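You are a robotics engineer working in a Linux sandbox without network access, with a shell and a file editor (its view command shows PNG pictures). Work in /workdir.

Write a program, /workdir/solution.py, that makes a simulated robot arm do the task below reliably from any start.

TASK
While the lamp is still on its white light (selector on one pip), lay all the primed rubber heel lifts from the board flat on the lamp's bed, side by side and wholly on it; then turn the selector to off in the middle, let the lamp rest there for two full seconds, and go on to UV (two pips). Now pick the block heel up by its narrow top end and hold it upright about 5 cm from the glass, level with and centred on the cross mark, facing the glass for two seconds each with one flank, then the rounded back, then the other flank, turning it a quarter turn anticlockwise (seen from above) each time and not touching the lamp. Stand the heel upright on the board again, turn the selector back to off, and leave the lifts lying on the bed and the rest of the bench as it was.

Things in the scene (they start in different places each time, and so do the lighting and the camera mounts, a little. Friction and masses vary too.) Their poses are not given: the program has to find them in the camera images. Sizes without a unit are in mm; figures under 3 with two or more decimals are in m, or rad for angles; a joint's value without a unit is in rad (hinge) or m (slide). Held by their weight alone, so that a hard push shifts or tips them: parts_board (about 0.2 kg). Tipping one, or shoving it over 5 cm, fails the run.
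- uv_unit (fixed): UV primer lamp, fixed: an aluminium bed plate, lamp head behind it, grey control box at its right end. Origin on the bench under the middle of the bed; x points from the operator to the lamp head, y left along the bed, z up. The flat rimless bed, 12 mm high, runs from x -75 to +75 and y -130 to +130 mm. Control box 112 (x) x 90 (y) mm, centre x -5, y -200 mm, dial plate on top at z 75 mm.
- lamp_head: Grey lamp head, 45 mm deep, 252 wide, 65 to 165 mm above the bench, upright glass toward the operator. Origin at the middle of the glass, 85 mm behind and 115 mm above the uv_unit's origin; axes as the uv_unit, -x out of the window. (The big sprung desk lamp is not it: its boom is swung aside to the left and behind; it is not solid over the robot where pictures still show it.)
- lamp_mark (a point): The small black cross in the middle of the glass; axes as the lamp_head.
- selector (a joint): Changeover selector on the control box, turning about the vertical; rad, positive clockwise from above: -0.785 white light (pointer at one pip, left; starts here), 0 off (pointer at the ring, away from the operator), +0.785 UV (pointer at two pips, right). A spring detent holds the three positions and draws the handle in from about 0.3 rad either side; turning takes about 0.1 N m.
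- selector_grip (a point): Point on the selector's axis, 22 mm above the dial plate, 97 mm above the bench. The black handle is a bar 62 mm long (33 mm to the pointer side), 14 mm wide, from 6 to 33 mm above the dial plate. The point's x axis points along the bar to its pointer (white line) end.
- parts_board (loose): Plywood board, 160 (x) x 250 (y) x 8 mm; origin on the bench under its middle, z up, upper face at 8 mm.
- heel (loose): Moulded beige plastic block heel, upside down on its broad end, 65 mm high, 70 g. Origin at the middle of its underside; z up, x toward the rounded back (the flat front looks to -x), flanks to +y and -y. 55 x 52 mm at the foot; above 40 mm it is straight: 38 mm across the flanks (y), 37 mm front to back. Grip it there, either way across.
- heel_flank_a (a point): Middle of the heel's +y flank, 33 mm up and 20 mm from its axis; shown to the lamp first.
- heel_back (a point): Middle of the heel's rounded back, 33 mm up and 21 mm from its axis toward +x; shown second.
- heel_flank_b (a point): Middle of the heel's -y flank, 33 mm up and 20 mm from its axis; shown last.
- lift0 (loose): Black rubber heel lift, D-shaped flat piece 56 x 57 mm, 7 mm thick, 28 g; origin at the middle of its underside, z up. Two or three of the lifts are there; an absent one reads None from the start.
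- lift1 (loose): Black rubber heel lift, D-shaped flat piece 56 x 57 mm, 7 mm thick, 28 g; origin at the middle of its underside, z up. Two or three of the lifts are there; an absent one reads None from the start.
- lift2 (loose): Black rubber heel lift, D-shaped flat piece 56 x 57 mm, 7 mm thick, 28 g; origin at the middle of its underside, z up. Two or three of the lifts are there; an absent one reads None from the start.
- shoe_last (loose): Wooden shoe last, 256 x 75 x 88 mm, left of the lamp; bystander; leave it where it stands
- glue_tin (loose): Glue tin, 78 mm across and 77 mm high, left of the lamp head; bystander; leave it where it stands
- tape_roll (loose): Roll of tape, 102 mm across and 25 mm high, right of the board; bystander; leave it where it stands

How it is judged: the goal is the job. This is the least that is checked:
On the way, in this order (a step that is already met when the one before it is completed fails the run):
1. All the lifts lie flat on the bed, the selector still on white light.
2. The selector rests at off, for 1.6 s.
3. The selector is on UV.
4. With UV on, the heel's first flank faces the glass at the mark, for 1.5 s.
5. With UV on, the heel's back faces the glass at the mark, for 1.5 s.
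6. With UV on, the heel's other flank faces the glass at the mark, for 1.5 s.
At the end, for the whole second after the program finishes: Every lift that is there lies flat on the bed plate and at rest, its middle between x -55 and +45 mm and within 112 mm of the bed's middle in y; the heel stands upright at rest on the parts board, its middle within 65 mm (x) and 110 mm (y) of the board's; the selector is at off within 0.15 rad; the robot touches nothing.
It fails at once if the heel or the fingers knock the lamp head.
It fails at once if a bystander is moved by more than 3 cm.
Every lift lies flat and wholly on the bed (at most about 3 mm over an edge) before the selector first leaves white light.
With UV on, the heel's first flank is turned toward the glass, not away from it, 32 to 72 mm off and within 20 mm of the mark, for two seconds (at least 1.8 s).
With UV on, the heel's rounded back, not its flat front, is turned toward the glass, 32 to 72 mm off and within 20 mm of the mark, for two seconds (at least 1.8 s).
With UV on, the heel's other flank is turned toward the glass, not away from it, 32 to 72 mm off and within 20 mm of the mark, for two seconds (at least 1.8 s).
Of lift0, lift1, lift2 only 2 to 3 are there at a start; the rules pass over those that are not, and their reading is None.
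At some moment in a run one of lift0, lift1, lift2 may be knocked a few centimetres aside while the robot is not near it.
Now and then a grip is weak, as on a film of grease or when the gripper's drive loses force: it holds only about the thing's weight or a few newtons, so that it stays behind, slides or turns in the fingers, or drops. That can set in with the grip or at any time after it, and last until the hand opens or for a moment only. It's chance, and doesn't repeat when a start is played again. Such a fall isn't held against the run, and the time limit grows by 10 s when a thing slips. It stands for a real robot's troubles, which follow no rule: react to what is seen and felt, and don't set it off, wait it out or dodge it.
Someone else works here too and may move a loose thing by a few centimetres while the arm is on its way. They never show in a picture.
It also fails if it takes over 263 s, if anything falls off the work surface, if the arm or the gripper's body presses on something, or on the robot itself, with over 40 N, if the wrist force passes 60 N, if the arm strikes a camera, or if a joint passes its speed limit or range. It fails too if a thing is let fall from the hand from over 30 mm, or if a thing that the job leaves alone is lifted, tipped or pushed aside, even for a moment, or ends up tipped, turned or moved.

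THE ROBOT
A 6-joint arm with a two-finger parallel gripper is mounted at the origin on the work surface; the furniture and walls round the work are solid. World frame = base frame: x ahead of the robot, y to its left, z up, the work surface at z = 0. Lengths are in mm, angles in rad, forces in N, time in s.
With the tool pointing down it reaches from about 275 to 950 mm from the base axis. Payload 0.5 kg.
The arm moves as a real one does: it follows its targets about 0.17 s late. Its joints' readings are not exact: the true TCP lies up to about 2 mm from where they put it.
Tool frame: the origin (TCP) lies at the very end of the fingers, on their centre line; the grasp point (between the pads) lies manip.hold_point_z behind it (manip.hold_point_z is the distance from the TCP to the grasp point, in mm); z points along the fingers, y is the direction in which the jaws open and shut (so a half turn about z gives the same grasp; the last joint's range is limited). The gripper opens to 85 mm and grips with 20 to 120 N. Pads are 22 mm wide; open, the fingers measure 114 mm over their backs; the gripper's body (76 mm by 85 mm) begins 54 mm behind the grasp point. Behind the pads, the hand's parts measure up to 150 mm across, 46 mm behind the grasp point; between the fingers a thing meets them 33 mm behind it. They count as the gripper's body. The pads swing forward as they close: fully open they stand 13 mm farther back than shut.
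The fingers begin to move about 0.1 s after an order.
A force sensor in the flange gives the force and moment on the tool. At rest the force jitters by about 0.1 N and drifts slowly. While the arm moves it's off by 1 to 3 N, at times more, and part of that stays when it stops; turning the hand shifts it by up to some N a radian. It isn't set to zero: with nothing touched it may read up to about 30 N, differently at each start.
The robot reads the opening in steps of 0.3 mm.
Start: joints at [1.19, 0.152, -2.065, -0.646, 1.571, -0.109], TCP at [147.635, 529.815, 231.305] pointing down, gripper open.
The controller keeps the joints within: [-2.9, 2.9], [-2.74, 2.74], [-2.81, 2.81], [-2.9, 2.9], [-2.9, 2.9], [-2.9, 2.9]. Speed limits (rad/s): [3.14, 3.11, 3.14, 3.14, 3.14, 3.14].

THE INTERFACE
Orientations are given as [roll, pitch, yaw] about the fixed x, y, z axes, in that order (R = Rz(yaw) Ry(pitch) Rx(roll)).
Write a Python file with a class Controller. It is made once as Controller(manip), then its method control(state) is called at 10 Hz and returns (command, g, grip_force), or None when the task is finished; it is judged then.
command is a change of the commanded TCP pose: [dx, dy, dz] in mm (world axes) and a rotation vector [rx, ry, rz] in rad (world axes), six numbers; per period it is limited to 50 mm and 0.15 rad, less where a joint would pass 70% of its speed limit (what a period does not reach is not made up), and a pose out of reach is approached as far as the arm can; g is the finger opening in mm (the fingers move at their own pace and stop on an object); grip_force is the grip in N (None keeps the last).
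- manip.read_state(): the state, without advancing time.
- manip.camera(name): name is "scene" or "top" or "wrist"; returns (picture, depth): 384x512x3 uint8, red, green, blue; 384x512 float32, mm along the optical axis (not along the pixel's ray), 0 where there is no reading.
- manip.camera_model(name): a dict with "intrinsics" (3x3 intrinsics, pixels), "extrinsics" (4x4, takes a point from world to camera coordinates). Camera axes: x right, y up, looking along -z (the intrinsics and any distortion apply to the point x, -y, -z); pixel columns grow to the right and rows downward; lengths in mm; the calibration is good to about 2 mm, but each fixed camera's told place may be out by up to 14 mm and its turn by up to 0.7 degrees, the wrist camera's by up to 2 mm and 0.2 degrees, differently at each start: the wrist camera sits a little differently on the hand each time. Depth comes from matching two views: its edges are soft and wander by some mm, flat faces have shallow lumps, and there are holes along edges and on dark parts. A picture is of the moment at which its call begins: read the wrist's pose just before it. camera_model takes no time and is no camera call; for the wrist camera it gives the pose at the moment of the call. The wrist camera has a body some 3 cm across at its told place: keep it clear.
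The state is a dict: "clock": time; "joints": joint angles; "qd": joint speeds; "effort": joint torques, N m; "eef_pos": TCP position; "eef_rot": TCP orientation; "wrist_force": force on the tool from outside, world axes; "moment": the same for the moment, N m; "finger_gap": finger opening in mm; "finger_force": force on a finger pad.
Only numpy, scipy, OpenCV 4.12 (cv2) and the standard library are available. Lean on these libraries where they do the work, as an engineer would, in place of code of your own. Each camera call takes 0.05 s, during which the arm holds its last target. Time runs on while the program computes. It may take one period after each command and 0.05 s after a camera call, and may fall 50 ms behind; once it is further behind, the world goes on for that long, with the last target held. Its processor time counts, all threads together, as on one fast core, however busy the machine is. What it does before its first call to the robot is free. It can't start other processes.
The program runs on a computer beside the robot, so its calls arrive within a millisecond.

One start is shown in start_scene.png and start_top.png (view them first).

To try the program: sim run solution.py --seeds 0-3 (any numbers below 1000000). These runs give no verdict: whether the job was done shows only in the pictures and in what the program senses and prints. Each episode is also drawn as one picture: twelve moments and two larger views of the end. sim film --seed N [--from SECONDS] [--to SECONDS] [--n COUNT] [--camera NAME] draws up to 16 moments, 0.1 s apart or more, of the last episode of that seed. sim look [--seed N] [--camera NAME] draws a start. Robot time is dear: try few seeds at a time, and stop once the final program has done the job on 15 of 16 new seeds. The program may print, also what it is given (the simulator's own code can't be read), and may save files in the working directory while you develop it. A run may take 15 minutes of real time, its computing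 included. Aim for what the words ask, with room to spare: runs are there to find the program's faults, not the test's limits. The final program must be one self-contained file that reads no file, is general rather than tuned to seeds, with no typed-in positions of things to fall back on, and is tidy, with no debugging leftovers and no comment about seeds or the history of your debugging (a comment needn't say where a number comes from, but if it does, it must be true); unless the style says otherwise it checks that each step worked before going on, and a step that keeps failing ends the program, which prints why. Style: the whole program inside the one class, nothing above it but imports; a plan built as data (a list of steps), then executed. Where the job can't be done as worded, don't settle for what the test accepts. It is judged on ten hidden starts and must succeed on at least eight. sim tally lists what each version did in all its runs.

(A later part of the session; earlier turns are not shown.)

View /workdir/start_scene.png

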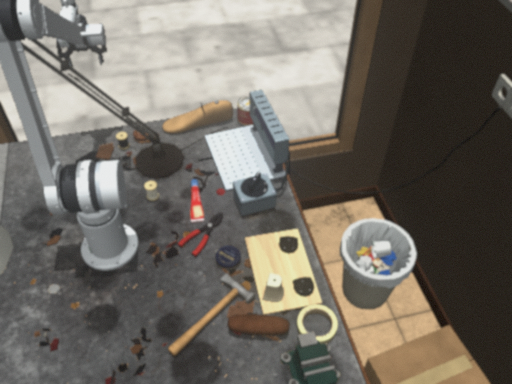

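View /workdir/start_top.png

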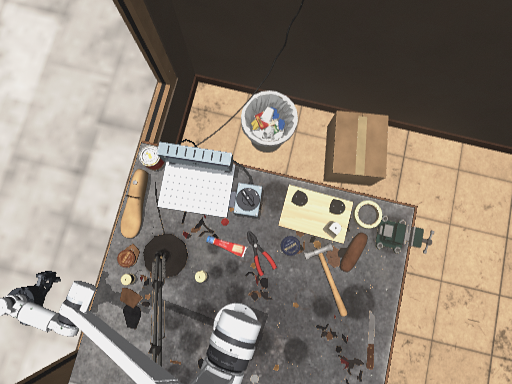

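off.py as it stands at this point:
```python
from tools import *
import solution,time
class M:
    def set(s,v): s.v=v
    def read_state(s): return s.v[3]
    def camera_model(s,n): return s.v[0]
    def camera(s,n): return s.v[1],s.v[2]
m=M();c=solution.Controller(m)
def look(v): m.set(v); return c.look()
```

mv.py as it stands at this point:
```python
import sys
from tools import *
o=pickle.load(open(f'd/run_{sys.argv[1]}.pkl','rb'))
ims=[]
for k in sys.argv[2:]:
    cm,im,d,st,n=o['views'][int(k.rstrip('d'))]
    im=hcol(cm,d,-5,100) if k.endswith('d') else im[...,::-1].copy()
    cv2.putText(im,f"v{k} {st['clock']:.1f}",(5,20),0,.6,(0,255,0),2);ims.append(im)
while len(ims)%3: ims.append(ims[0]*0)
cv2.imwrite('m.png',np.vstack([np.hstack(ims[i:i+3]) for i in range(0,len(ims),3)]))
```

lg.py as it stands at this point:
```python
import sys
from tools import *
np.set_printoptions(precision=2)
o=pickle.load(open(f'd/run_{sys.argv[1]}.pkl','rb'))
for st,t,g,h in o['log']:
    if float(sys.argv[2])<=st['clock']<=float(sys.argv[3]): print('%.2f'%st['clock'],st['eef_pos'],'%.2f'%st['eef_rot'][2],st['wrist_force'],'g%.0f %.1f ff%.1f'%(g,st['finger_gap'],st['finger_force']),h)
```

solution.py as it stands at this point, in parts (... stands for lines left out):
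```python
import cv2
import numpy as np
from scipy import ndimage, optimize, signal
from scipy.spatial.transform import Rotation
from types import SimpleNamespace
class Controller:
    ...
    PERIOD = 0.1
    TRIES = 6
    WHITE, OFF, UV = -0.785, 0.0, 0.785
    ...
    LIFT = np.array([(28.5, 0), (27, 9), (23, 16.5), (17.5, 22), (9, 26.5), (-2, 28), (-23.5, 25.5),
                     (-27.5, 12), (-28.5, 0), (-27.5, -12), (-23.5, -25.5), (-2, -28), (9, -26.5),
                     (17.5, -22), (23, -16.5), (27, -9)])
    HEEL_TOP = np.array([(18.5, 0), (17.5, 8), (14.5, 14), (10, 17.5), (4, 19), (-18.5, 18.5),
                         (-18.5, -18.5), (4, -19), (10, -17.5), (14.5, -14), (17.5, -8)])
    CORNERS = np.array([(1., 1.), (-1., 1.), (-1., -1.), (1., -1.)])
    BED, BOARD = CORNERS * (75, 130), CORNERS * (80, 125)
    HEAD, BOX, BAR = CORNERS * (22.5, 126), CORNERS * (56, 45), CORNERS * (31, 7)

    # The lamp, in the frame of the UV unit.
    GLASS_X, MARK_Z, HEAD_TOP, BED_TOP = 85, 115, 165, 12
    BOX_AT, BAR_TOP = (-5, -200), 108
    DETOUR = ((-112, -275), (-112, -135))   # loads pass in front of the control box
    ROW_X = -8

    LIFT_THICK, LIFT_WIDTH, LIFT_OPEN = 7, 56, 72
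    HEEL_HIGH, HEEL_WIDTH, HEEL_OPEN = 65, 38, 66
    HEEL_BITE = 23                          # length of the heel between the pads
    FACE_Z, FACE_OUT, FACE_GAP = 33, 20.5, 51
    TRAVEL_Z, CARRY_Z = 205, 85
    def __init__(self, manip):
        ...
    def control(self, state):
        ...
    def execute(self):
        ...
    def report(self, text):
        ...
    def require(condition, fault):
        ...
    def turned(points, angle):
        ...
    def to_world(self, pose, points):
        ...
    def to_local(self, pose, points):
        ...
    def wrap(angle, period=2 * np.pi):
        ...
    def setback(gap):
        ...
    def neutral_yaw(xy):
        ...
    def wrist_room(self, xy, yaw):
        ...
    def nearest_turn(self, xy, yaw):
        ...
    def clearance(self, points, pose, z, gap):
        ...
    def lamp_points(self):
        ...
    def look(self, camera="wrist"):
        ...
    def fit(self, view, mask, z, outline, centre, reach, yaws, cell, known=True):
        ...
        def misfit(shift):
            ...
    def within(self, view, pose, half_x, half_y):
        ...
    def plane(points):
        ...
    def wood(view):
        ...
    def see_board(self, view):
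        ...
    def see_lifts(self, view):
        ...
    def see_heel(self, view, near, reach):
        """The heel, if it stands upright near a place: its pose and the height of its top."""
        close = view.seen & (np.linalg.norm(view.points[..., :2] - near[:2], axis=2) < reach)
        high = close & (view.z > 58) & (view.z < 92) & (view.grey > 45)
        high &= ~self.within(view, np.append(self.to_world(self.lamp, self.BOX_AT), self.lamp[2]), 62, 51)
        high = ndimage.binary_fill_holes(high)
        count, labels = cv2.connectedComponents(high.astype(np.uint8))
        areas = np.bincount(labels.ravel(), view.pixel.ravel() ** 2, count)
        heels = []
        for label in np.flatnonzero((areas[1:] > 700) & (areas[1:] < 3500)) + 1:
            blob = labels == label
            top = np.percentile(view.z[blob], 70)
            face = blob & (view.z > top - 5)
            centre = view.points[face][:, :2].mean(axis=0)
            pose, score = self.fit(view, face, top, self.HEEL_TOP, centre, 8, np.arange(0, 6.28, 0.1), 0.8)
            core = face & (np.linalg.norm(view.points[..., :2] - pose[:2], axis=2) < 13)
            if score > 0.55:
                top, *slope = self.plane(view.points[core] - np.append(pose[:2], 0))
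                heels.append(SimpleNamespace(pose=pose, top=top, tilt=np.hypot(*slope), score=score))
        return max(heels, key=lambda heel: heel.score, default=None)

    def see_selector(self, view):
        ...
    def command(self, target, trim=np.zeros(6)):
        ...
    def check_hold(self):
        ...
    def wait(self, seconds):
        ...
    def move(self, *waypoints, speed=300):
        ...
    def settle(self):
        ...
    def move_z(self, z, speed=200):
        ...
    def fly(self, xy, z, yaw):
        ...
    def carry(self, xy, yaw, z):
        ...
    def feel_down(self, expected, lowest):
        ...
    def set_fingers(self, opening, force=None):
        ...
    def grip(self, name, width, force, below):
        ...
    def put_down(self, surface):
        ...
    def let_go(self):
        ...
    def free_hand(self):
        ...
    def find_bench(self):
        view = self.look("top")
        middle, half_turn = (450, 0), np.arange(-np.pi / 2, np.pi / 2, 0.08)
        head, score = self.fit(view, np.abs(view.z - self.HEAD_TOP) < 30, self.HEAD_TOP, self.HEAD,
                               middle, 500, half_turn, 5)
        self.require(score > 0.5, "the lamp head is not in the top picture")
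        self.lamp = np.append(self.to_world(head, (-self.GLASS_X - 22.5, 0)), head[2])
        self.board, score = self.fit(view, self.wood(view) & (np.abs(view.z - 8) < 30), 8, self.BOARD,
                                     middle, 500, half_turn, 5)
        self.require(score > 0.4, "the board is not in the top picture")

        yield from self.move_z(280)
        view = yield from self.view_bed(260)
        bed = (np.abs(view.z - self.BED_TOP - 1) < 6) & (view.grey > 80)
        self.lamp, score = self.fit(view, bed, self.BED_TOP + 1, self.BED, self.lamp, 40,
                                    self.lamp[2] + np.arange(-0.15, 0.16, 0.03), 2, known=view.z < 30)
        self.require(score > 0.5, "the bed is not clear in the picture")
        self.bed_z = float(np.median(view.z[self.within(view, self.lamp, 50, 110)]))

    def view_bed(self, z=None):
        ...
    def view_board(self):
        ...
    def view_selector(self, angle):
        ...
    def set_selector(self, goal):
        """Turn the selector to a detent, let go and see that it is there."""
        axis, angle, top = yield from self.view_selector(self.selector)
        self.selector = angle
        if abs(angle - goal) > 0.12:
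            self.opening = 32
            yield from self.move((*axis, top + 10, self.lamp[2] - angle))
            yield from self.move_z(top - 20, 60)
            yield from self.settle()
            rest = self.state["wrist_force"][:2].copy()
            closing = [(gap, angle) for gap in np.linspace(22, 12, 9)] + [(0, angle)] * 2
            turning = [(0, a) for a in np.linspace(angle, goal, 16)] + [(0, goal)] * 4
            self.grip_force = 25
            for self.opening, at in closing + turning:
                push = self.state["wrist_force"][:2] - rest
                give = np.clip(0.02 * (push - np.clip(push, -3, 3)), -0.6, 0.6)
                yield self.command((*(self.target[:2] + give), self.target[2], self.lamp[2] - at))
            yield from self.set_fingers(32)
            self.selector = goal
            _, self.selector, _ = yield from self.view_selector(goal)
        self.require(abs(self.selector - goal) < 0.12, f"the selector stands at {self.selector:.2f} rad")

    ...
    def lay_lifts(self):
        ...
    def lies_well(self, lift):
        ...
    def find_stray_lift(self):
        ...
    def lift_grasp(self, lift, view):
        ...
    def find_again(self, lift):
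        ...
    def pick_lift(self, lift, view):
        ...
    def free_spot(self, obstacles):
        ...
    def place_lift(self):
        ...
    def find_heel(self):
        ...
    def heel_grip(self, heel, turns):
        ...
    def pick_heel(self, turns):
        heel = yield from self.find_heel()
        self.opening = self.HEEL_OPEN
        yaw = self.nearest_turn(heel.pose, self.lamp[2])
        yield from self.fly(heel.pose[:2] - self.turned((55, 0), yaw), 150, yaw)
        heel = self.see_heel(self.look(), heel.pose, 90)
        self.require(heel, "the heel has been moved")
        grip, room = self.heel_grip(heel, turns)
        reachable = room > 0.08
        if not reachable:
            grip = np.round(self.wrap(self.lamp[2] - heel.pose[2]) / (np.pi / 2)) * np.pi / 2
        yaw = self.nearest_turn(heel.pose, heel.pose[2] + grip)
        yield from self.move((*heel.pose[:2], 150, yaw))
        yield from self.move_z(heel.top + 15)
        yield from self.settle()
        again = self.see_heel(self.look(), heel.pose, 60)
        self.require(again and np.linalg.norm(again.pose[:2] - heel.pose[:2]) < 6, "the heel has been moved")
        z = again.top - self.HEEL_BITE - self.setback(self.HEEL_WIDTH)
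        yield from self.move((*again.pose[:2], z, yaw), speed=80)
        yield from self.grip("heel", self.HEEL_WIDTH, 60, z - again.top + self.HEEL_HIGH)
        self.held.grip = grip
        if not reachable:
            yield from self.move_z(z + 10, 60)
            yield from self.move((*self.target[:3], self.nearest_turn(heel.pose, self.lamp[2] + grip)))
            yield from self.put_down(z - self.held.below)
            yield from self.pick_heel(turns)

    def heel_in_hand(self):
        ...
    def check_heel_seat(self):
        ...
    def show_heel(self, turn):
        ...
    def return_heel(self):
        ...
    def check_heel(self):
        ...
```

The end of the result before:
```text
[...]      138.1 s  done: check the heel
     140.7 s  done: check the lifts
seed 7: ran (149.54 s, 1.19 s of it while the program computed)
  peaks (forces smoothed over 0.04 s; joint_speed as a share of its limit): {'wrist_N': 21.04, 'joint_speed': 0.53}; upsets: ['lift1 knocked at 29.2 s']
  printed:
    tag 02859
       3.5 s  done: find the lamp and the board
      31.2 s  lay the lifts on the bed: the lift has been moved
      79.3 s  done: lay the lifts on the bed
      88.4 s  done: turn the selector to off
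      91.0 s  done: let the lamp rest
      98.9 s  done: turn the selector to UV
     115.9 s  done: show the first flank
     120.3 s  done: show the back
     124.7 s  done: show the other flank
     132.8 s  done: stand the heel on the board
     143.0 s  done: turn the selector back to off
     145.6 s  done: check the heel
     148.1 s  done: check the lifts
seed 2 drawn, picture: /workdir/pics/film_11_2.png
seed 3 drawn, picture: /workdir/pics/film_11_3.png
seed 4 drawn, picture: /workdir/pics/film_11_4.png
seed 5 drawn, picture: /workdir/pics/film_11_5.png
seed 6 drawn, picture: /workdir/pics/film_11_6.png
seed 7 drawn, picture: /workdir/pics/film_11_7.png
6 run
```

```bash
cd /workdir; cat > ends.py <<'E'
from off import *
import sys
ims=[]
for t in sys.argv[1:]:
    o=pickle.load(open(f'd/run_{t}.pkl','rb'));c.lamp=o['lamp'];V=o['views']
    h=c.see_heel(look(V[2]),o['board'],190)
    q6=[l[0]['joints'][5] for l in o['log']]
    print(t,c.lamp,o['board'],'heel',h and h.pose,'q6 %.2f %.2f'%(min(q6),max(q6)),[c.to_local(c.lamp,l.pose).round().tolist() for l in c.see_lifts(look(V[-1]))])
    ims.append(np.hstack([cv2.resize(V[k][1][...,::-1],(320,240),interpolation=cv2.INTER_AREA) for k in (2,-2,-1)]))
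if len(ims)%2: ims.append(ims[0]*0)
cv2.imwrite('m.png',np.vstack([np.hstack(ims[i:i+2]) for i in range(0,len(ims),2)]))
E
python3 ends.py 42982 42720 29428 26577 55517 02859
```

View /workdir/m.png

```text
42982 [475.9   163.959  -0.285] [ 402.224 -291.667   -0.287] heel [ 426.548 -354.686    0.578] q6 -1.35 2.12 [[-35.0, 17.0], [-10.0, 72.0], [-10.0, -72.0]]
42720 [466.503 149.617  -0.271] [ 389.295 -298.082   -0.284] heel [ 449.016 -244.648    5.611] q6 -1.78 2.07 [[-8.0, -36.0], [-37.0, 79.0]]
29428 [478.317 146.895  -0.27 ] [ 401.12  -278.009   -0.284] heel [ 464.89  -217.573    0.544] q6 -1.33 2.06 [[-7.0, 69.0], [-8.0, -1.0], [-8.0, -72.0]]
26577 [467.303 145.994  -0.286] [ 414.164 -289.073   -0.288] heel [ 397.198 -213.845    5.81 ] q6 -1.29 2.08 [[-6.0, -40.0], [12.0, 12.0]]
55517 [467.148 140.68   -0.28 ] [ 397.508 -297.523   -0.185] heel [ 427.856 -359.749    5.689] q6 -2.34 2.06 [[-11.0, 0.0], [-9.0, 71.0], [-9.0, -72.0]]
02859 [471.429 157.915  -0.238] [ 406.034 -277.457   -0.169] heel [ 354.553 -336.563    5.329] q6 -1.34 2.05 [[-8.0, 71.0], [-9.0, 0.0], [-9.0, -72.0]]
```

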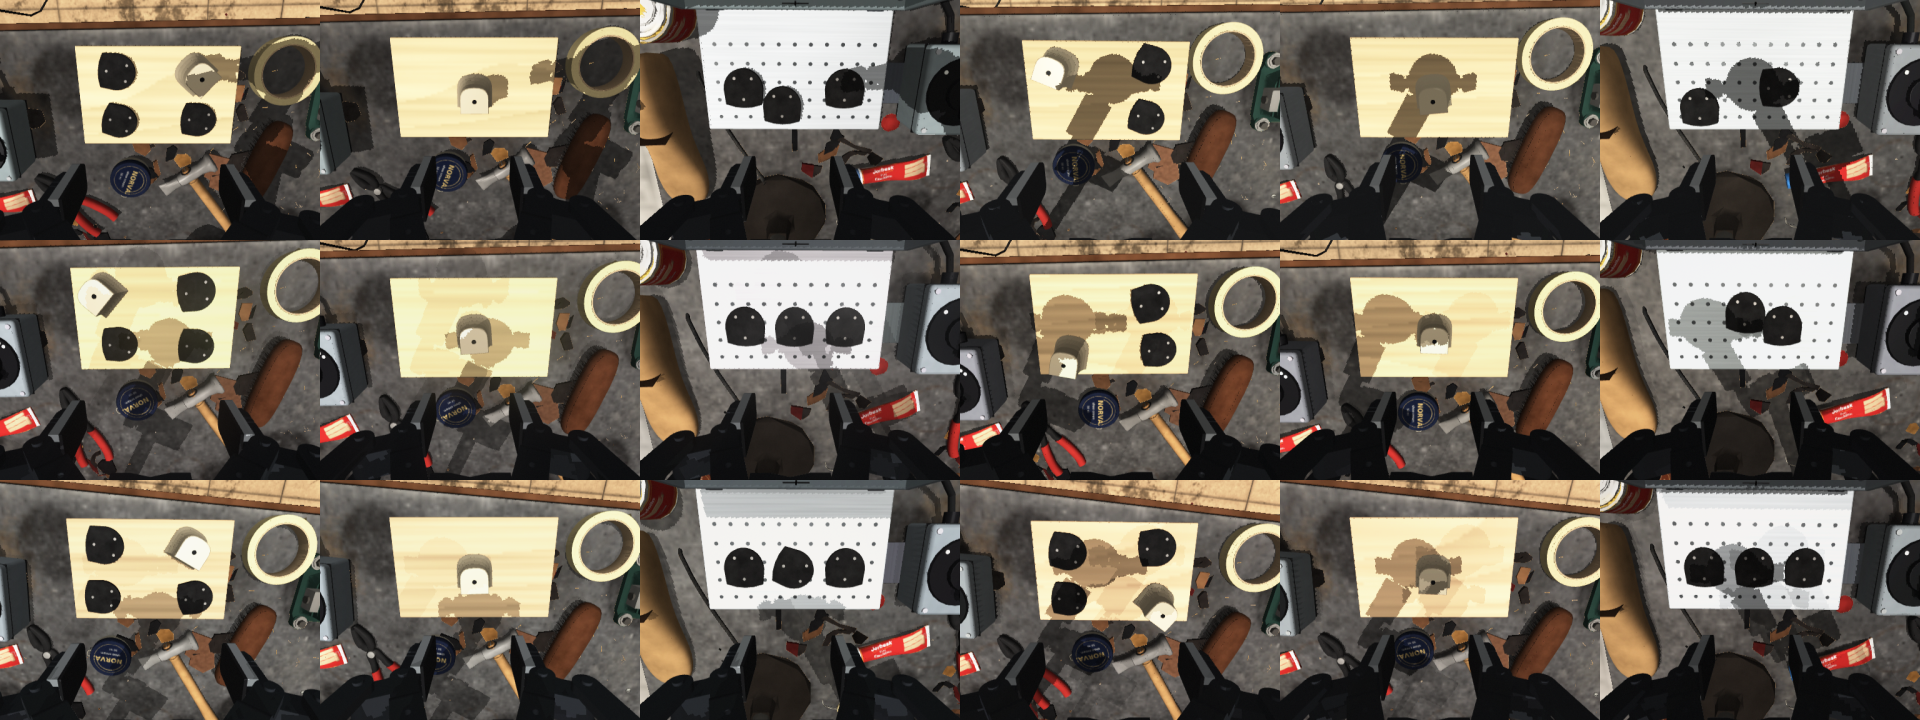

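```bash
cd /workdir; python3 - <<'E'
s=open('/workdir/solution.py').read()
s=s.replace("ROW_X = -8","ROW_X = -3")
s=s.replace('''        self.require(score > 0.4, "the board is not in the top picture")

        yield from self.move_z(280)
        view = yield from self.view_bed(260)
        bed = (np.abs(view.z - self.BED_TOP - 1) < 6) & (view.grey > 80)
        self.lamp, score = self.fit(view, bed, self.BED_TOP + 1, self.BED, self.lamp, 40,
                                    self.lamp[2] + np.arange(-0.15, 0.16, 0.03), 2, known=view.z < 30)
        self.require(score > 0.5, "the bed is not clear in the picture")
''','''        self.require(score > 0.4, "the board is not in the top picture")

        yield from self.move_z(280)
        view = yield from self.view_bed(260)
        bed = (np.abs(view.z - self.BED_TOP - 1) < 6) & (view.grey > 80)
        front = self.to_local(self.lamp, view.points)[..., 0] < 45    # the plate runs on under the head
        self.lamp, score = self.fit(view, bed, self.BED_TOP + 1, self.BED, self.lamp, 40,
                                    self.lamp[2] + np.arange(-0.15, 0.16, 0.03), 2, front & (view.z < 30))
        self.require(score > 0.45, "the bed is not clear in the picture")
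''')
s=s.replace('''        self.board, score = self.fit(view, self.wood''','''        self.lamp_from_top = self.lamp
        self.board, score = self.fit(view, self.wood''')
s=s.replace('''            rest = self.state["wrist_force"][:2].copy()
''','''            if self.needs_lifts_checked(angle) :
                pass
            rest = self.state["wrist_force"][:2].copy()
''') if 0 else s
open('/workdir/solution.py','w').write(s)
E
cat > emu.py <<'E'

Logged=Controller
class Controller(Logged):
    def control(s,st):
        r=super().control(st)
        if r is None: return r
        if not hasattr(s,'ev'): s.ev=list(EV); s.open_until=0
        if s.held and s.ev and s.held.name==s.ev[0][0]:
            L=s.to_local(s.lamp,st['eef_pos'])
            if s.ev[0][1](L,st['eef_pos'][2],s):
                s.ev.pop(0); s.open_until=st['clock']+.45; s.eg=st['finger_gap']+1.5; print('EMU drop',st['clock'],L,st['eef_pos'][2])
        if st['clock']<s.open_until: r=(r[0],s.eg,r[2])
        return r
E
cat > e.sh <<'E'
cd /workdir; cat solution.py hooks.py emu.py > dev.py; echo "EV=$2" >> dev.py;  [ -n "$Q" ] && echo V=0 >> dev.py; sim run dev.py --seeds $1
E
bash e.sh 3 "[('lift',lambda L,z,s:L[1]>-260),('heel',lambda L,z,s:L[0]>12 and z>118),('heel',lambda L,z,s:L[0]<-100 and L[1]<-180)]"
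```

```text
seed 3: ran (119.77 s, 0.82 s of it while the program computed)
  peaks (forces smoothed over 0.04 s; joint_speed as a share of its limit): {'wrist_N': 19.89, 'joint_speed': 0.54}; upsets: ['lift2 knocked at 32.2 s']
  printed:
    tag 42720
       3.5 s  done: find the lamp and the board
       5.7 v2 lifts [  87.72 -522.84    4.07] z17.3 t0.01 s0.91 | [   4.74 -517.42    4.09] z17.0 t0.01 s0.92
       8.1 v3 lifts [  87.8  -524.31    4.08] z17.9 t0.01 s0.93 | [   4.4  -518.79    4.08] z17.4 t0.01 s0.92
       9.8 v4 lifts [  87.42 -524.67    4.08] z17.9 t0.01 s0.79 | [   4.39 -519.19    4.11] z17.5 t0.01 s0.93
       12.6 v4 feel 1.9 1.1
    EMU drop 16.7083 [-110.19 -242.06] 84.78702593395133
       21.9 v5 feel 10.7 10.5
       26.2 v6 lifts [-3.6  35.24  5.99] z21.5 t0.01 s0.92
       28.4 v7 lifts [  87.93 -522.7     4.07] z17.2 t0.00 s0.93
       31.6 v8 lifts [  88.98 -523.95    4.03] z17.7 t0.00 s0.78
       33.3 v9 lifts [  88.66 -524.09    4.08] z17.6 t0.00 s0.76
       36.2 v9 feel 2.1 1.1
       45.6 v10 feel 10.7 10.4
       49.9 v11 lifts [ -3.42 -35.36   4.48] z21.0 t0.02 s0.91 | [-32.26  79.44   6.  ] z22.0 t0.02 s0.94
      49.9 s  done: lay the lifts on the bed
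       52.5 v12 sel [  -1.1  -200.86] -0.78 110.6
       59.2 v13 sel [  -1.01 -202.25] 0.00 110.7
      59.2 s  done: turn the selector to off
      61.8 s  done: let the lamp rest
       62.5 v14 sel [  -0.86 -202.15] -0.01 110.6
       69.2 v15 sel [  -1.85 -203.07] 0.79 110.6
      69.2 s  done: turn the selector to UV
       71.9 v16 heel (array([ 447.43, -244.15,    5.5 ]), '75.9 t0.01 s0.60')
       73.9 v17 heel (array([ 447.81, -243.28,    5.53]), '75.6 t0.01 s0.74')
       76.0 v18 heel (array([ 449.  , -243.62,    5.61]), '75.5 t0.01 s0.91')
       82.1 v19 inhand [-0.34  0.01]
    EMU drop 83.45 [12.49  0.39] 124.52691453236689
       83.8 v20 inhand [-0.63  0.01]
       85.9 v21 inhand [-0.32  0.01]
      85.9 s  done: show the first flank
       88.2 v22 inhand [-0.33  0.01]
       90.3 v23 inhand [-0.33  0.01]
      90.3 s  done: show the back
       92.5 v24 inhand [-0.32  0.01]
       94.7 v25 inhand [-0.35  0.01]
      94.7 s  done: show the other flank
    EMU drop 97.05 [-111.76 -182.26] 84.63702358359656
       99.2 v26 inhand [-0.35  0.01]
       101.7 v26 feel 50.5 50.7
     102.8 s  done: stand the heel on the board
       106.3 v27 sel [  -1.96 -202.9 ] 0.79 110.6
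       113.0 v28 sel [  -0.85 -202.  ] 0.01 110.7
     113.0 s  done: turn the selector back to off
       115.7 v29 heel (array([ 390.38, -297.84,    6.04]), '75.3 t0.02 s0.67')
     115.7 s  done: check the heel
       118.3 v30 lifts [ -3.38 -35.09   4.47] z21.0 t0.02 s0.91 | [-32.21  79.39   5.98] z21.9 t0.01 s0.94
     118.3 s  done: check the lifts
seed 3 drawn, picture: /workdir/pics/film_12_3.png
1 run
```

```bash
cd /workdir; cat > hs.py <<'E'
from off import *
for f in sorted(glob.glob('d/run_*')):
    o=pickle.load(open(f,'rb'));c.lamp=o['lamp'];V=o['views']
    ks=[k for k,v in enumerate(V) if abs(v[3]['finger_gap']-66)<1 and v[3]['eef_pos'][2]<160 and v[3]['eef_pos'][1]<-150]
    h=c.see_heel(look(V[ks[1]]),o['board'],190)
    for k in [ks[0]-1]+ks[:2]:
        v=look(V[k]);out=[]
        for th in (3,5,9,14):
            face=(v.z>h.top-th)&(np.linalg.norm(v.points[...,:2]-h.pose[:2],axis=2)<40)
            r=[c.fit(v,face,h.top,c.HEEL_TOP,h.pose,8,h.pose[2]+q*np.pi/2+np.array([-.1,0,.1]),.8) for q in range(4)]
            out.append('%.2f/%.2f dy%+.2f'%(r[0][1],max(x[1] for x in r[1:]),r[0][0][2]-h.pose[2]))
        print(f[6:11],k,' | '.join(out))
E
python3 hs.py
```

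```text
02859 24 0.61/0.62 dy-0.13 | 0.71/0.61 dy-0.02 | 0.80/0.55 dy-0.01 | 0.68/0.54 dy-0.00
02859 25 0.66/0.60 dy-0.08 | 0.76/0.67 dy+0.02 | 0.88/0.75 dy+0.01 | 0.91/0.81 dy-0.00
02859 26 0.78/0.66 dy-0.05 | 0.89/0.73 dy-0.02 | 0.87/0.83 dy-0.00 | 0.67/0.68 dy-0.01
20079 21 0.51/0.54 dy-0.06 | 0.67/0.61 dy-0.11 | 0.89/0.69 dy-0.01 | 0.73/0.63 dy-0.05
20079 22 0.66/0.65 dy+0.10 | 0.78/0.66 dy+0.01 | 0.90/0.67 dy+0.01 | 0.92/0.73 dy+0.00
20079 23 0.82/0.68 dy-0.02 | 0.91/0.79 dy-0.00 | 0.85/0.81 dy-0.01 | 0.69/0.68 dy-0.01
26577 16 0.60/0.62 dy+0.06 | 0.75/0.63 dy-0.02 | 0.88/0.78 dy-0.03 | 0.75/0.75 dy-0.08
26577 17 0.57/0.59 dy-0.01 | 0.64/0.61 dy+0.07 | 0.82/0.66 dy-0.04 | 0.91/0.73 dy-0.05
26577 18 0.81/0.66 dy-0.01 | 0.92/0.74 dy+0.00 | 0.90/0.80 dy-0.00 | 0.73/0.67 dy-0.02
29428 21 0.81/0.65 dy+0.01 | 0.88/0.67 dy+0.03 | 0.88/0.68 dy+0.02 | 0.76/0.60 dy+0.02
29428 22 0.64/0.63 dy+0.00 | 0.72/0.64 dy-0.06 | 0.86/0.73 dy-0.02 | 0.91/0.75 dy-0.00
29428 23 0.74/0.63 dy-0.00 | 0.88/0.74 dy+0.00 | 0.89/0.80 dy+0.01 | 0.74/0.69 dy+0.01
42720 16 0.53/0.53 dy-0.21 | 0.62/0.58 dy+0.09 | 0.87/0.70 dy+0.03 | 0.91/0.79 dy+0.02
42720 17 0.67/0.62 dy-0.12 | 0.74/0.63 dy-0.08 | 0.85/0.69 dy-0.02 | 0.91/0.74 dy-0.02
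42720 18 0.84/0.67 dy+0.01 | 0.92/0.78 dy+0.00 | 0.86/0.82 dy+0.00 | 0.70/0.70 dy+0.01
42982 21 0.57/0.58 dy+0.17 | 0.67/0.63 dy+0.03 | 0.87/0.74 dy+0.03 | 0.90/0.81 dy+0.03
42982 22 0.64/0.61 dy+0.06 | 0.70/0.61 dy+0.08 | 0.78/0.62 dy+0.05 | 0.90/0.65 dy+0.02
42982 23 0.85/0.67 dy-0.00 | 0.91/0.76 dy-0.01 | 0.87/0.81 dy-0.02 | 0.73/0.69 dy-0.01
55517 21 0.58/0.61 dy-0.05 | 0.71/0.60 dy-0.03 | 0.82/0.62 dy-0.02 | 0.80/0.60 dy-0.02
55517 22 0.61/0.61 dy+0.09 | 0.71/0.63 dy-0.03 | 0.87/0.69 dy-0.01 | 0.91/0.76 dy-0.00
55517 23 0.75/0.64 dy+0.01 | 0.90/0.76 dy-0.00 | 0.92/0.84 dy-0.01 | 0.74/0.70 dy-0.01
```

```bash
cd /workdir; cat > hs.py <<'E'
from off import *
for f in sorted(glob.glob('d/run_*')):
    o=pickle.load(open(f,'rb'));c.lamp=o['lamp'];V=o['views']
    ks=[k for k,v in enumerate(V) if abs(v[3]['finger_gap']-66)<1 and v[3]['eef_pos'][2]<160 and v[3]['eef_pos'][1]<-150]
    h=c.see_heel(look(V[ks[1]]),o['board'],190)
    for k in [ks[0]-1]+ks[:2]:
        v=look(V[k]);out=[]
        for th in (6,8,10):
            face=(v.z>h.top-th)&(np.linalg.norm(v.points[...,:2]-h.pose[:2],axis=2)<40)
            p,s=c.fit(v,face,h.top,c.HEEL_TOP,h.pose,8,np.arange(0,6.28,.1),.8)
            L=c.to_local(h.pose,v.points[face])
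            e=[np.percentile(c.turned(L,-a)[:,0],99) for a in np.arange(8)*np.pi/4]
            sharp=np.array([e[i]-(e[i-1]+e[(i+1)%8])/np.sqrt(2) for i in (1,3,5,7)])
            out.append('%.2f %+.2f %s'%(s,c.wrap(p[2]-h.pose[2]),sharp.round(1)))
        print(f[6:11],k,' | '.join(out))
E
python3 hs.py
```

```text
02859 24 0.77 -0.01 [ -9.1  -6.2  -7.2 -17. ] | 0.80 -0.02 [ -9.1  -6.4  -7.3 -16.7] | 0.78 -0.00 [ -9.1  -6.2  -7.3 -16.6]
02859 25 0.78 +0.01 [-5.8 -3.3 -3.7 -6.6] | 0.85 +0.01 [-5.9 -3.2 -3.8 -6.6] | 0.91 +0.01 [-6.  -3.1 -4.1 -6.8]
02859 26 0.90 -0.02 [ -4.7  -9.2 -10.7  -3.5] | 0.88 -0.00 [ -4.7  -9.3 -10.9  -3.5] | 0.83 +0.00 [ -4.7  -9.7 -11.1  -3.5]
20079 21 0.74 -0.05 [-11.1  -9.3  -5.4  -9.2] | 0.86 -0.03 [-11.1  -9.8  -5.5 -10.1] | 0.87 -0.03 [-11.   -9.9  -5.4 -10.6]
20079 22 0.82 +0.02 [-6.  -3.2 -3.9 -6.8] | 0.89 +0.02 [-6.  -3.1 -3.9 -6.9] | 0.92 +0.01 [-6.  -3.4 -4.2 -6.8]
20079 23 0.91 -0.02 [ -4.1  -9.7 -10.1  -4.3] | 0.87 -0.01 [ -4.3 -10.  -10.4  -4.4] | 0.83 +0.00 [ -4.4 -10.4 -10.7  -4.5]
26577 16 0.83 -0.02 [-11.8  -4.5 -17.  -14.5] | 0.90 -0.02 [-11.8  -4.5 -17.2 -14.4] | 0.89 -0.04 [-11.9  -4.4 -17.2 -14.4]
26577 17 0.69 -0.04 [-6.6 -3.4 -3.4 -6.2] | 0.78 -0.04 [-6.6 -3.5 -3.6 -6.4] | 0.85 -0.04 [-6.6 -3.8 -3.9 -6.5]
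26577 18 0.93 -0.01 [ -3.7  -9.9 -10.8  -3.7] | 0.91 -0.00 [ -3.7 -10.  -10.9  -3.7] | 0.86 -0.00 [ -3.7 -10.1 -10.9  -3.7]
29428 21 0.89 +0.02 [-6.5 -2.9 -2.8 -6.3] | 0.89 +0.01 [-6.6 -2.9 -2.8 -6.8] | 0.85 +0.03 [-7.  -3.5 -2.9 -6.6]
29428 22 0.77 -0.05 [-6.4 -3.3 -3.7 -5.2] | 0.83 -0.03 [-6.5 -3.9 -4.2 -5.4] | 0.88 -0.01 [-6.4 -4.1 -4.5 -5.6]
29428 23 0.91 +0.00 [ -3.6 -10.5  -9.2  -5.7] | 0.89 +0.01 [ -3.6 -10.6  -9.2  -5.7] | 0.83 +0.01 [ -3.6 -10.7  -9.4  -5.7]
42720 16 0.69 +0.04 [ -6.  -12.5  -3.7 -16.5] | 0.81 +0.03 [ -6.3 -12.6  -3.7 -16.4] | 0.90 +0.03 [ -6.4 -12.3  -3.6 -16.3]
42720 17 0.76 -0.08 [-6.3 -3.  -3.9 -6.2] | 0.82 -0.06 [-6.5 -3.2 -4.  -6.2] | 0.87 -0.02 [-6.5 -3.3 -3.8 -6.4]
42720 18 0.92 +0.00 [-3.4 -9.8 -8.1 -6.6] | 0.91 -0.01 [ -3.4 -10.2  -8.4  -6.6] | 0.87 +0.01 [ -3.4 -10.3  -8.8  -6.6]
42982 21 0.74 +0.01 [-17.5  -6.2 -13.   -6.1] | 0.84 +0.02 [-17.   -6.2 -12.9  -6. ] | 0.91 +0.03 [-17.1  -6.2 -12.9  -6. ]
42982 22 0.73 +0.06 [-6.7 -3.1 -2.6 -6.2] | 0.77 +0.04 [-6.7 -3.  -2.7 -6.3] | 0.80 +0.05 [-6.9 -3.4 -2.9 -6.3]
42982 23 0.92 -0.01 [-5.6 -8.1 -9.  -6.1] | 0.89 -0.01 [-5.8 -8.6 -9.5 -6.2] | 0.83 -0.02 [-5.9 -8.9 -9.8 -6.4]
55517 21 0.75 -0.02 [ -5.8 -19.   -5.5 -10. ] | 0.80 -0.02 [ -5.8 -19.   -5.5 -10.1] | 0.84 -0.03 [ -5.8 -18.7  -5.5 -10. ]
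55517 22 0.75 -0.02 [-5.5 -3.4 -2.5 -6. ] | 0.83 -0.03 [-5.7 -3.5 -2.8 -6.1] | 0.90 -0.00 [-5.9 -3.6 -3.3 -6.2]
55517 23 0.91 -0.01 [-3.7 -8.6 -8.4 -4.5] | 0.91 -0.01 [-3.7 -8.8 -8.5 -4.5] | 0.89 -0.01 [-3.7 -9.3 -9.1 -4.5]
```

```bash
cd /workdir; python3 - <<'E'
s=open('/workdir/solution.py').read()
s=s.replace("view.z > top - 5)","view.z > top - 8)").replace("            if score > 0.55:\n                top, *slope","            if score > 0.5:\n                top, *slope")
s=s.replace('''"the heel has been moved")
        z = again.top''','''"the heel has been moved")
        self.require(abs(self.wrap(again.pose[2] - heel.pose[2])) < 0.2, "two looks differ on the heel's turn")
        z = again.top''')
s=s.replace('''        self.lamp_from_top = self.lamp
''','''        self.empty_bed = view
''')
s=s.replace('''        self.bed_z = float(np.median(view.z[self.within(view, self.lamp, 50, 110)]))
''','''        self.bed_z = float(np.median(view.z[self.within(view, self.lamp, 50, 110)]))
''')
s=s.replace('''        self.empty_bed = view
''','''        front = self.to_local(self.lamp, view.points)[..., 0] < 45    # the plate runs on under the head
        self.bed_from_top, _ = self.fit(view, view.grey > 150, self.BED_TOP, self.BED, self.lamp, 30,
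                                        self.lamp[2] + np.arange(-0.09, 0.1, 0.03), 2.5, front)
''')
open('/workdir/solution.py','w').write(s)
E
sed -i "s/+1.5; print/+5; print/" emu.py
python3 - <<'E'
from off import *
for f in sorted(glob.glob('d/run_*')):
    o=pickle.load(open(f,'rb'));V=o['views'];m.set(V[0]);c.state=V[0][3];c.target=np.array([0,500,200,0.])
    next(c.find_bench());print(c.lamp-o['lamp'],c.bed_from_top-o['lamp'],c.bed_from_top-c.lamp)
E
bash e.sh 3 "[('lift',lambda L,z,s:L[1]>-260),('heel',lambda L,z,s:L[0]>12 and z>118),('heel',lambda L,z,s:L[0]<-100 and L[1]<-180)]"
```

```text
[-2.045 -4.284 -0.003] [ 3.6   -2.993  0.001] [5.645 1.291 0.004]
[-14.002   7.051  -0.   ] [-9.304 12.732  0.003] [4.698 5.681 0.003]
[-5.51  -2.36  -0.006] [-1.329 -4.08  -0.007] [ 4.181 -1.721 -0.001]
[-13.856  -0.654  -0.022] [-9.871 -0.99  -0.006] [ 3.986 -0.336  0.017]
[ -1.587 -13.315   0.002] [  0.381 -14.307   0.001] [ 1.968 -0.992 -0.001]
[11.515 -1.477  0.005] [14.353  3.134 -0.001] [ 2.838  4.611 -0.006]
[-4.802 -6.341 -0.019] [-1.023 -7.339  0.003] [ 3.779 -0.998  0.022]
seed 3: stopped at 57.54 s: the force at the wrist passed 60 N (57.54 s, 1.72 s of it while the program computed)
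  peaks (forces smoothed over 0.04 s; joint_speed as a share of its limit): {'wrist_N': 60.86, 'joint_speed': 0.47}; upsets: ['lift2 knocked at 32.2 s']
  printed:
    tag 42720
       4.7 s  done: find the lamp and the board
       7.0 v2 lifts [  88.97 -522.75    4.11] z17.4 t0.01 s0.92 | [   5.94 -517.69    4.09] z17.0 t0.02 s0.93
       9.3 v3 lifts [  89.02 -524.32    4.08] z17.9 t0.01 s0.93 | [   5.79 -518.91    4.09] z17.5 t0.01 s0.93
       10.9 v4 lifts [  88.57 -524.54    4.08] z17.9 t0.01 s0.79 | [   5.61 -519.44    4.13] z17.5 t0.01 s0.94
       13.8 v4 feel 2.0 1.1
    EMU drop 17.8833 [-110.14 -242.56] 84.78958375280587
      18.6 s  lay the lifts on the bed: the lift slipped out of the fingers
       22.7 v5 lifts [-118.82 -195.95    5.22] z13.9 t0.22 s0.85
       24.9 v6 lifts [  89.05 -522.58    4.07] z17.2 t0.01 s0.93
       27.4 v7 lifts [  89.58 -524.03    4.06] z17.6 t0.01 s0.91
       29.0 v8 lifts [  89.47 -524.28    4.09] z17.7 t0.01 s0.94
       31.9 v8 feel 2.1 1.3
       41.4 v9 feel 10.7 10.7
       45.7 v10 lifts [-3.17 35.05  5.99] z21.6 t0.02 s0.92
       48.0 v11 lifts 
       49.8 v12 lifts [-132.65 -180.66    5.25] z18.9 t0.33 s0.71
       52.6 v13 lifts [-135.16 -178.86    5.3 ] z19.1 t0.33 s0.79
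       54.2 v14 lifts [-133.57 -180.54    5.19] z18.7 t0.33 s0.68
       56.6 v14 feel 3.2 3.3
seed 3 drawn, picture: /workdir/pics/film_13_3.png
1 run
```

```bash
cd /workdir; python3 mv.py 42720 5 12 13 13d 14 14d; python3 lg.py 42720 55 58; python3 lg.py 42720 17.5 20.5; sim film --seed 3 --from 17.8 --to 21 --n 12 --camera wrist
```

View /workdir/m.png

```text
55.02 [411.72 -43.41  89.58] 0.51 [ 4.27 -1.53  0.65] g14 17.0 ff0.0 None
55.12 [411.7  -43.4   89.57] 0.51 [ 4.21 -1.37  1.02] g13 15.8 ff0.0 None
55.23 [411.71 -43.39  89.57] 0.51 [ 4.1  -1.83  0.87] g12 14.5 ff0.0 None
55.33 [411.72 -43.38  89.58] 0.51 [ 1.72 -1.06  5.42] g0 13.6 ff17.6 None
55.42 [411.76 -43.4   89.62] 0.51 [ 0.54 -0.73  7.31] g0 13.3 ff27.2 None
55.52 [411.75 -43.39  89.61] 0.51 [ 0.54 -0.67  7.45] g0 13.3 ff27.2 None
55.62 [411.76 -43.39  89.62] 0.51 [ 0.53 -0.87  7.42] g0 13.3 ff27.2 None
55.73 [411.77 -43.38  89.62] 0.50 [ 0.41 -0.85  7.17] g0 13.3 ff27.2 None
55.83 [411.77 -43.41  89.62] 0.48 [ 1.31 -0.84  6.09] g0 13.3 ff27.1 None
55.92 [411.78 -43.44  89.63] 0.43 [ 2.19 -1.97  5.65] g0 13.3 ff27.0 None
56.02 [411.79 -43.48  89.64] 0.38 [ 2.87 -3.74  4.19] g0 13.3 ff26.8 None
56.12 [411.82 -43.55  89.65] 0.33 [ 3.3  -3.44  2.27] g0 13.3 ff26.7 None
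56.23 [411.81 -43.6   89.65] 0.28 [ 4.01 -3.14  1.48] g0 13.3 ff26.5 None
56.33 [411.81 -43.67  89.66] 0.23 [ 4.54 -4.02  1.06] g0 13.3 ff26.4 None
56.42 [411.82 -43.73  89.67] 0.18 [ 4.79 -4.24 -0.04] g0 13.3 ff26.2 None
56.52 [411.83 -43.79  89.68] 0.13 [ 5.35 -4.23 -1.19] g0 13.3 ff26.2 None
56.62 [411.81 -43.84  89.67] 0.07 [ 5.62 -4.42 -1.32] g0 13.3 ff26.1 None
56.73 [411.84 -43.91  89.69] 0.02 [ 6.21 -5.33 -2.47] g0 13.3 ff26.0 None
56.83 [411.84 -43.99  89.7 ] -0.03 [ 6.16 -5.5  -2.69] g0 13.3 ff25.9 None
56.92 [411.83 -44.03  89.69] -0.08 [ 6.16 -5.42 -2.77] g0 13.3 ff25.9 None
57.02 [411.81 -44.11  89.69] -0.13 [ 5.94 -6.24 -3.05] g0 13.3 ff25.9 None
57.12 [411.82 -44.16  89.69] -0.18 [ 6.08 -5.93 -3.6 ] g0 13.3 ff25.9 None
57.23 [411.8  -44.22  89.69] -0.23 [ 5.72 -6.34 -2.12] g0 13.3 ff25.9 None
57.33 [411.79 -44.25  89.7 ] -0.26 [ 5.68 -6.47 -3.66] g0 13.3 ff25.8 None
57.42 [411.78 -44.26  89.71] -0.27 [ 6.82 -7.14 -4.47] g0 13.3 ff25.7 None
57.52 [411.77 -44.24  89.7 ] -0.27 [ 6.89 -7.27 -4.66] g32 13.3 ff25.7 None
57.62 [411.78 -44.26  89.7 ] -0.27 [ 6.77 -7.39 -4.33] g32 13.3 ff25.7 None
57.73 [411.53 -43.51  89.48] -0.27 [ 3.76 -3.01  0.5 ] g32 26.7 ff0.0 None
57.83 [411.41 -43.49  89.41] -0.27 [ 3.86 -3.04  0.45] g32 32.1 ff0.0 None
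57.92 [411.4  -43.47  89.41] -0.27 [ 3.98 -2.63  0.73] g50 32.1 ff0.0 None
17.51 [364.1   77.74  86.12] 0.98 [ 3.89 -0.95 -1.29] g0 53.9 ff42.0 lift
17.61 [380.15  89.22  86.18] 1.05 [3.11 0.03 0.27] g0 53.9 ff42.0 lift
17.71 [396.32 100.51  86.26] 1.12 [5.17 0.22 0.64] g0 53.9 ff42.0 lift
17.81 [411.56 111.1   86.34] 1.18 [3.62 0.54 0.36] g0 53.9 ff42.0 lift
17.91 [424.03 119.83  86.37] 1.23 [ 2.88  0.11 -0.79] g0 53.9 ff42.0 lift
18.01 [432.89 126.05  86.19] 1.27 [ 3.95 -0.41 -0.27] g0 53.9 ff42.0 lift
18.11 [438.09 129.65  85.65] 1.29 [ 3.36 -0.64 -0.36] g0 53.9 ff42.0 lift
18.21 [439.9  131.02  85.12] 1.30 [ 4.18 -0.37  0.12] g0 53.9 ff42.0 lift
18.31 [440.35 131.43  84.87] 1.30 [ 4.02 -0.47  0.16] g0 53.9 ff42.0 lift
18.41 [440.68 131.58  84.81] 1.30 [ 3.71 -0.74  0.24] g0 53.9 ff42.0 lift
18.56 [441.03 131.8   84.71] 1.30 [ 3.82 -0.45 -0.17] g0 53.9 ff42.0 lift
18.66 [441.38 132.58  84.05] 1.30 [ 3.56 -0.17  0.01] g0 53.9 ff42.0 lift
18.76 [442.6  135.11  81.89] 1.30 [ 3.23 -0.27 -0.4 ] g0 53.9 ff42.0 lift
18.86 [446.14 140.23  78.33] 1.30 [3.29 0.12 0.05] g0 53.9 ff42.0 lift
18.96 [450.99 147.91  72.56] 1.30 [3.79 0.02 0.59] g0 53.9 ff42.0 lift
19.06 [456.72 157.43  65.12] 1.30 [ 3.92 -0.48  0.29] g0 53.9 ff42.0 lift
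19.16 [462.35 167.05  57.43] 1.30 [ 4.13 -0.08 -1.18] g0 53.9 ff42.0 lift
19.26 [467.1  175.11  51.21] 1.30 [ 3.68 -0.14  0.39] g0 53.9 ff42.0 lift
19.36 [470.5  180.71  47.23] 1.30 [ 3.41 -0.72 -0.04] g0 53.9 ff42.0 lift
19.46 [472.46 183.72  45.31] 1.30 [ 3.62 -0.06 -0.37] g0 53.9 ff42.0 lift
19.56 [473.4  184.8   44.32] 1.30 [ 4.02 -0.09  0.06] g0 53.9 ff42.0 lift
19.66 [473.88 185.08  42.01] 1.30 [ 3.59 -0.19  0.64] g0 53.9 ff42.0 lift
19.76 [473.8  185.07  37.22] 1.30 [ 4.27 -0.4   0.31] g0 53.9 ff42.0 lift
19.86 [473.51 185.03  31.34] 1.30 [ 4.28 -0.04  0.08] g0 53.9 ff42.0 lift
19.96 [473.21 184.97  26.11] 1.30 [ 3.09 -0.13  0.21] g0 53.9 ff42.0 lift
20.06 [473.1  184.97  23.03] 1.30 [ 3.31  0.32 -0.1 ] g0 53.9 ff42.0 lift
20.16 [473.41 185.09  22.11] 1.30 [ 3.42 -0.25 -0.22] g0 53.9 ff42.0 lift
20.26 [473.81 185.23  21.46] 1.30 [ 3.33 -0.43  0.19] g0 53.9 ff42.0 lift
20.36 [473.84 185.26  19.74] 1.30 [ 3.26  0.2  -0.05] g0 53.9 ff42.0 lift
20.46 [473.66 185.2   17.44] 1.30 [ 4.05 -0.09 -0.51] g0 53.9 ff42.0 lift
picture: /workdir/pics/part_0_3.png
```

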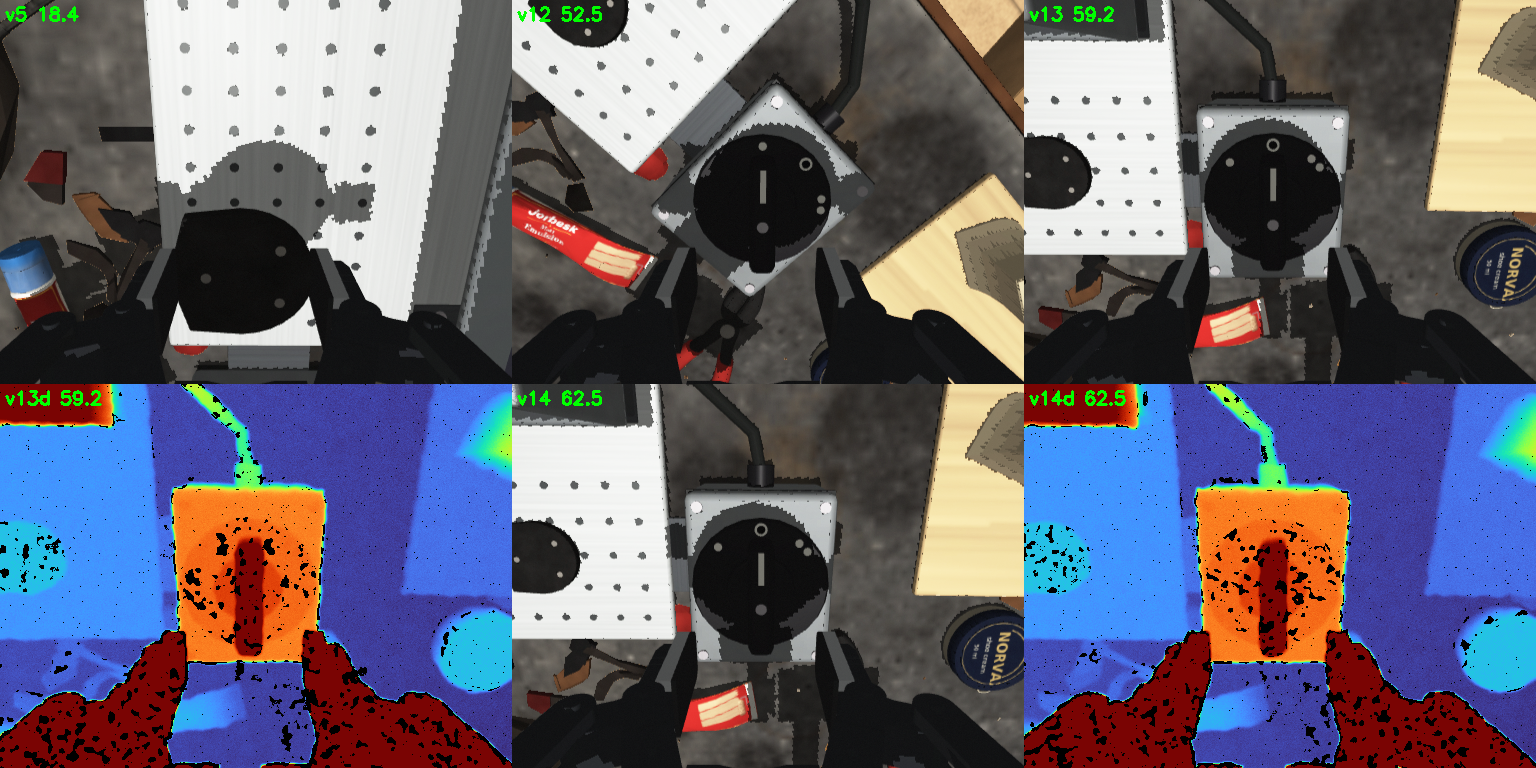

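```bash
cd /workdir; sim film --seed 3 --from 52 --to 57.5 --n 9 --camera wrist
```

View /workdir/pics/part_0_3.png

```bash
cd /workdir; ls -t pics | head -3
```

```text
picture: /workdir/pics/part_1_3.png
```

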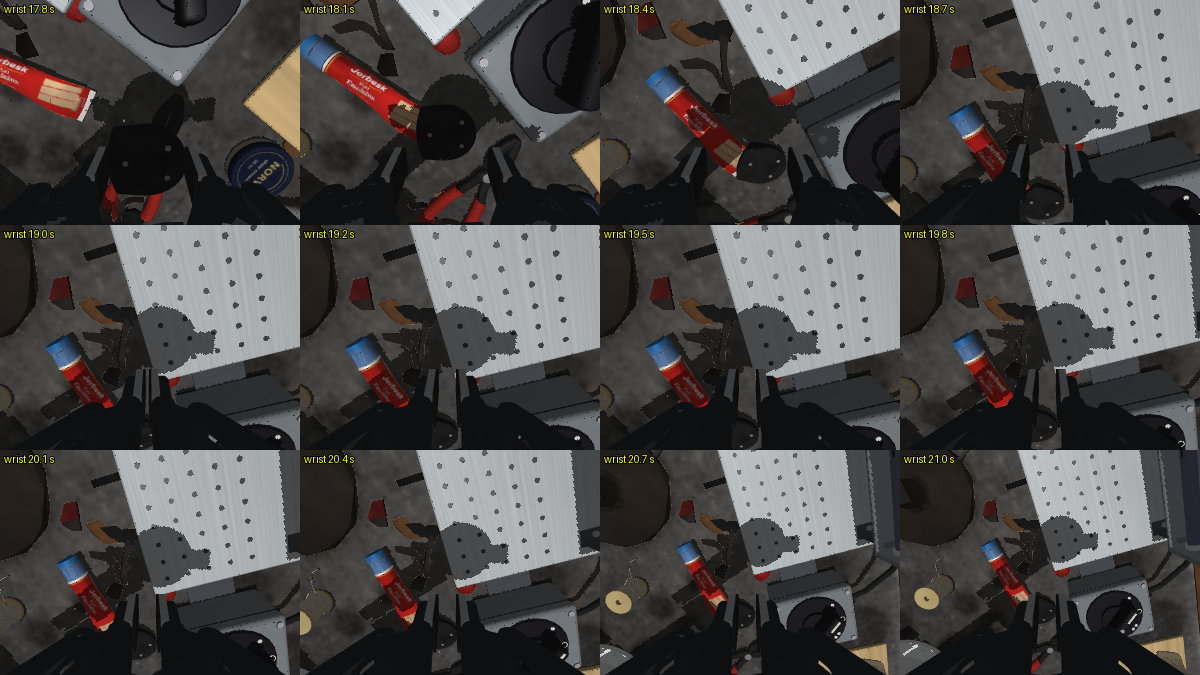

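```text
part_1_3.png
part_0_3.png
film_13_3.png
```

View /workdir/pics/part_1_3.png

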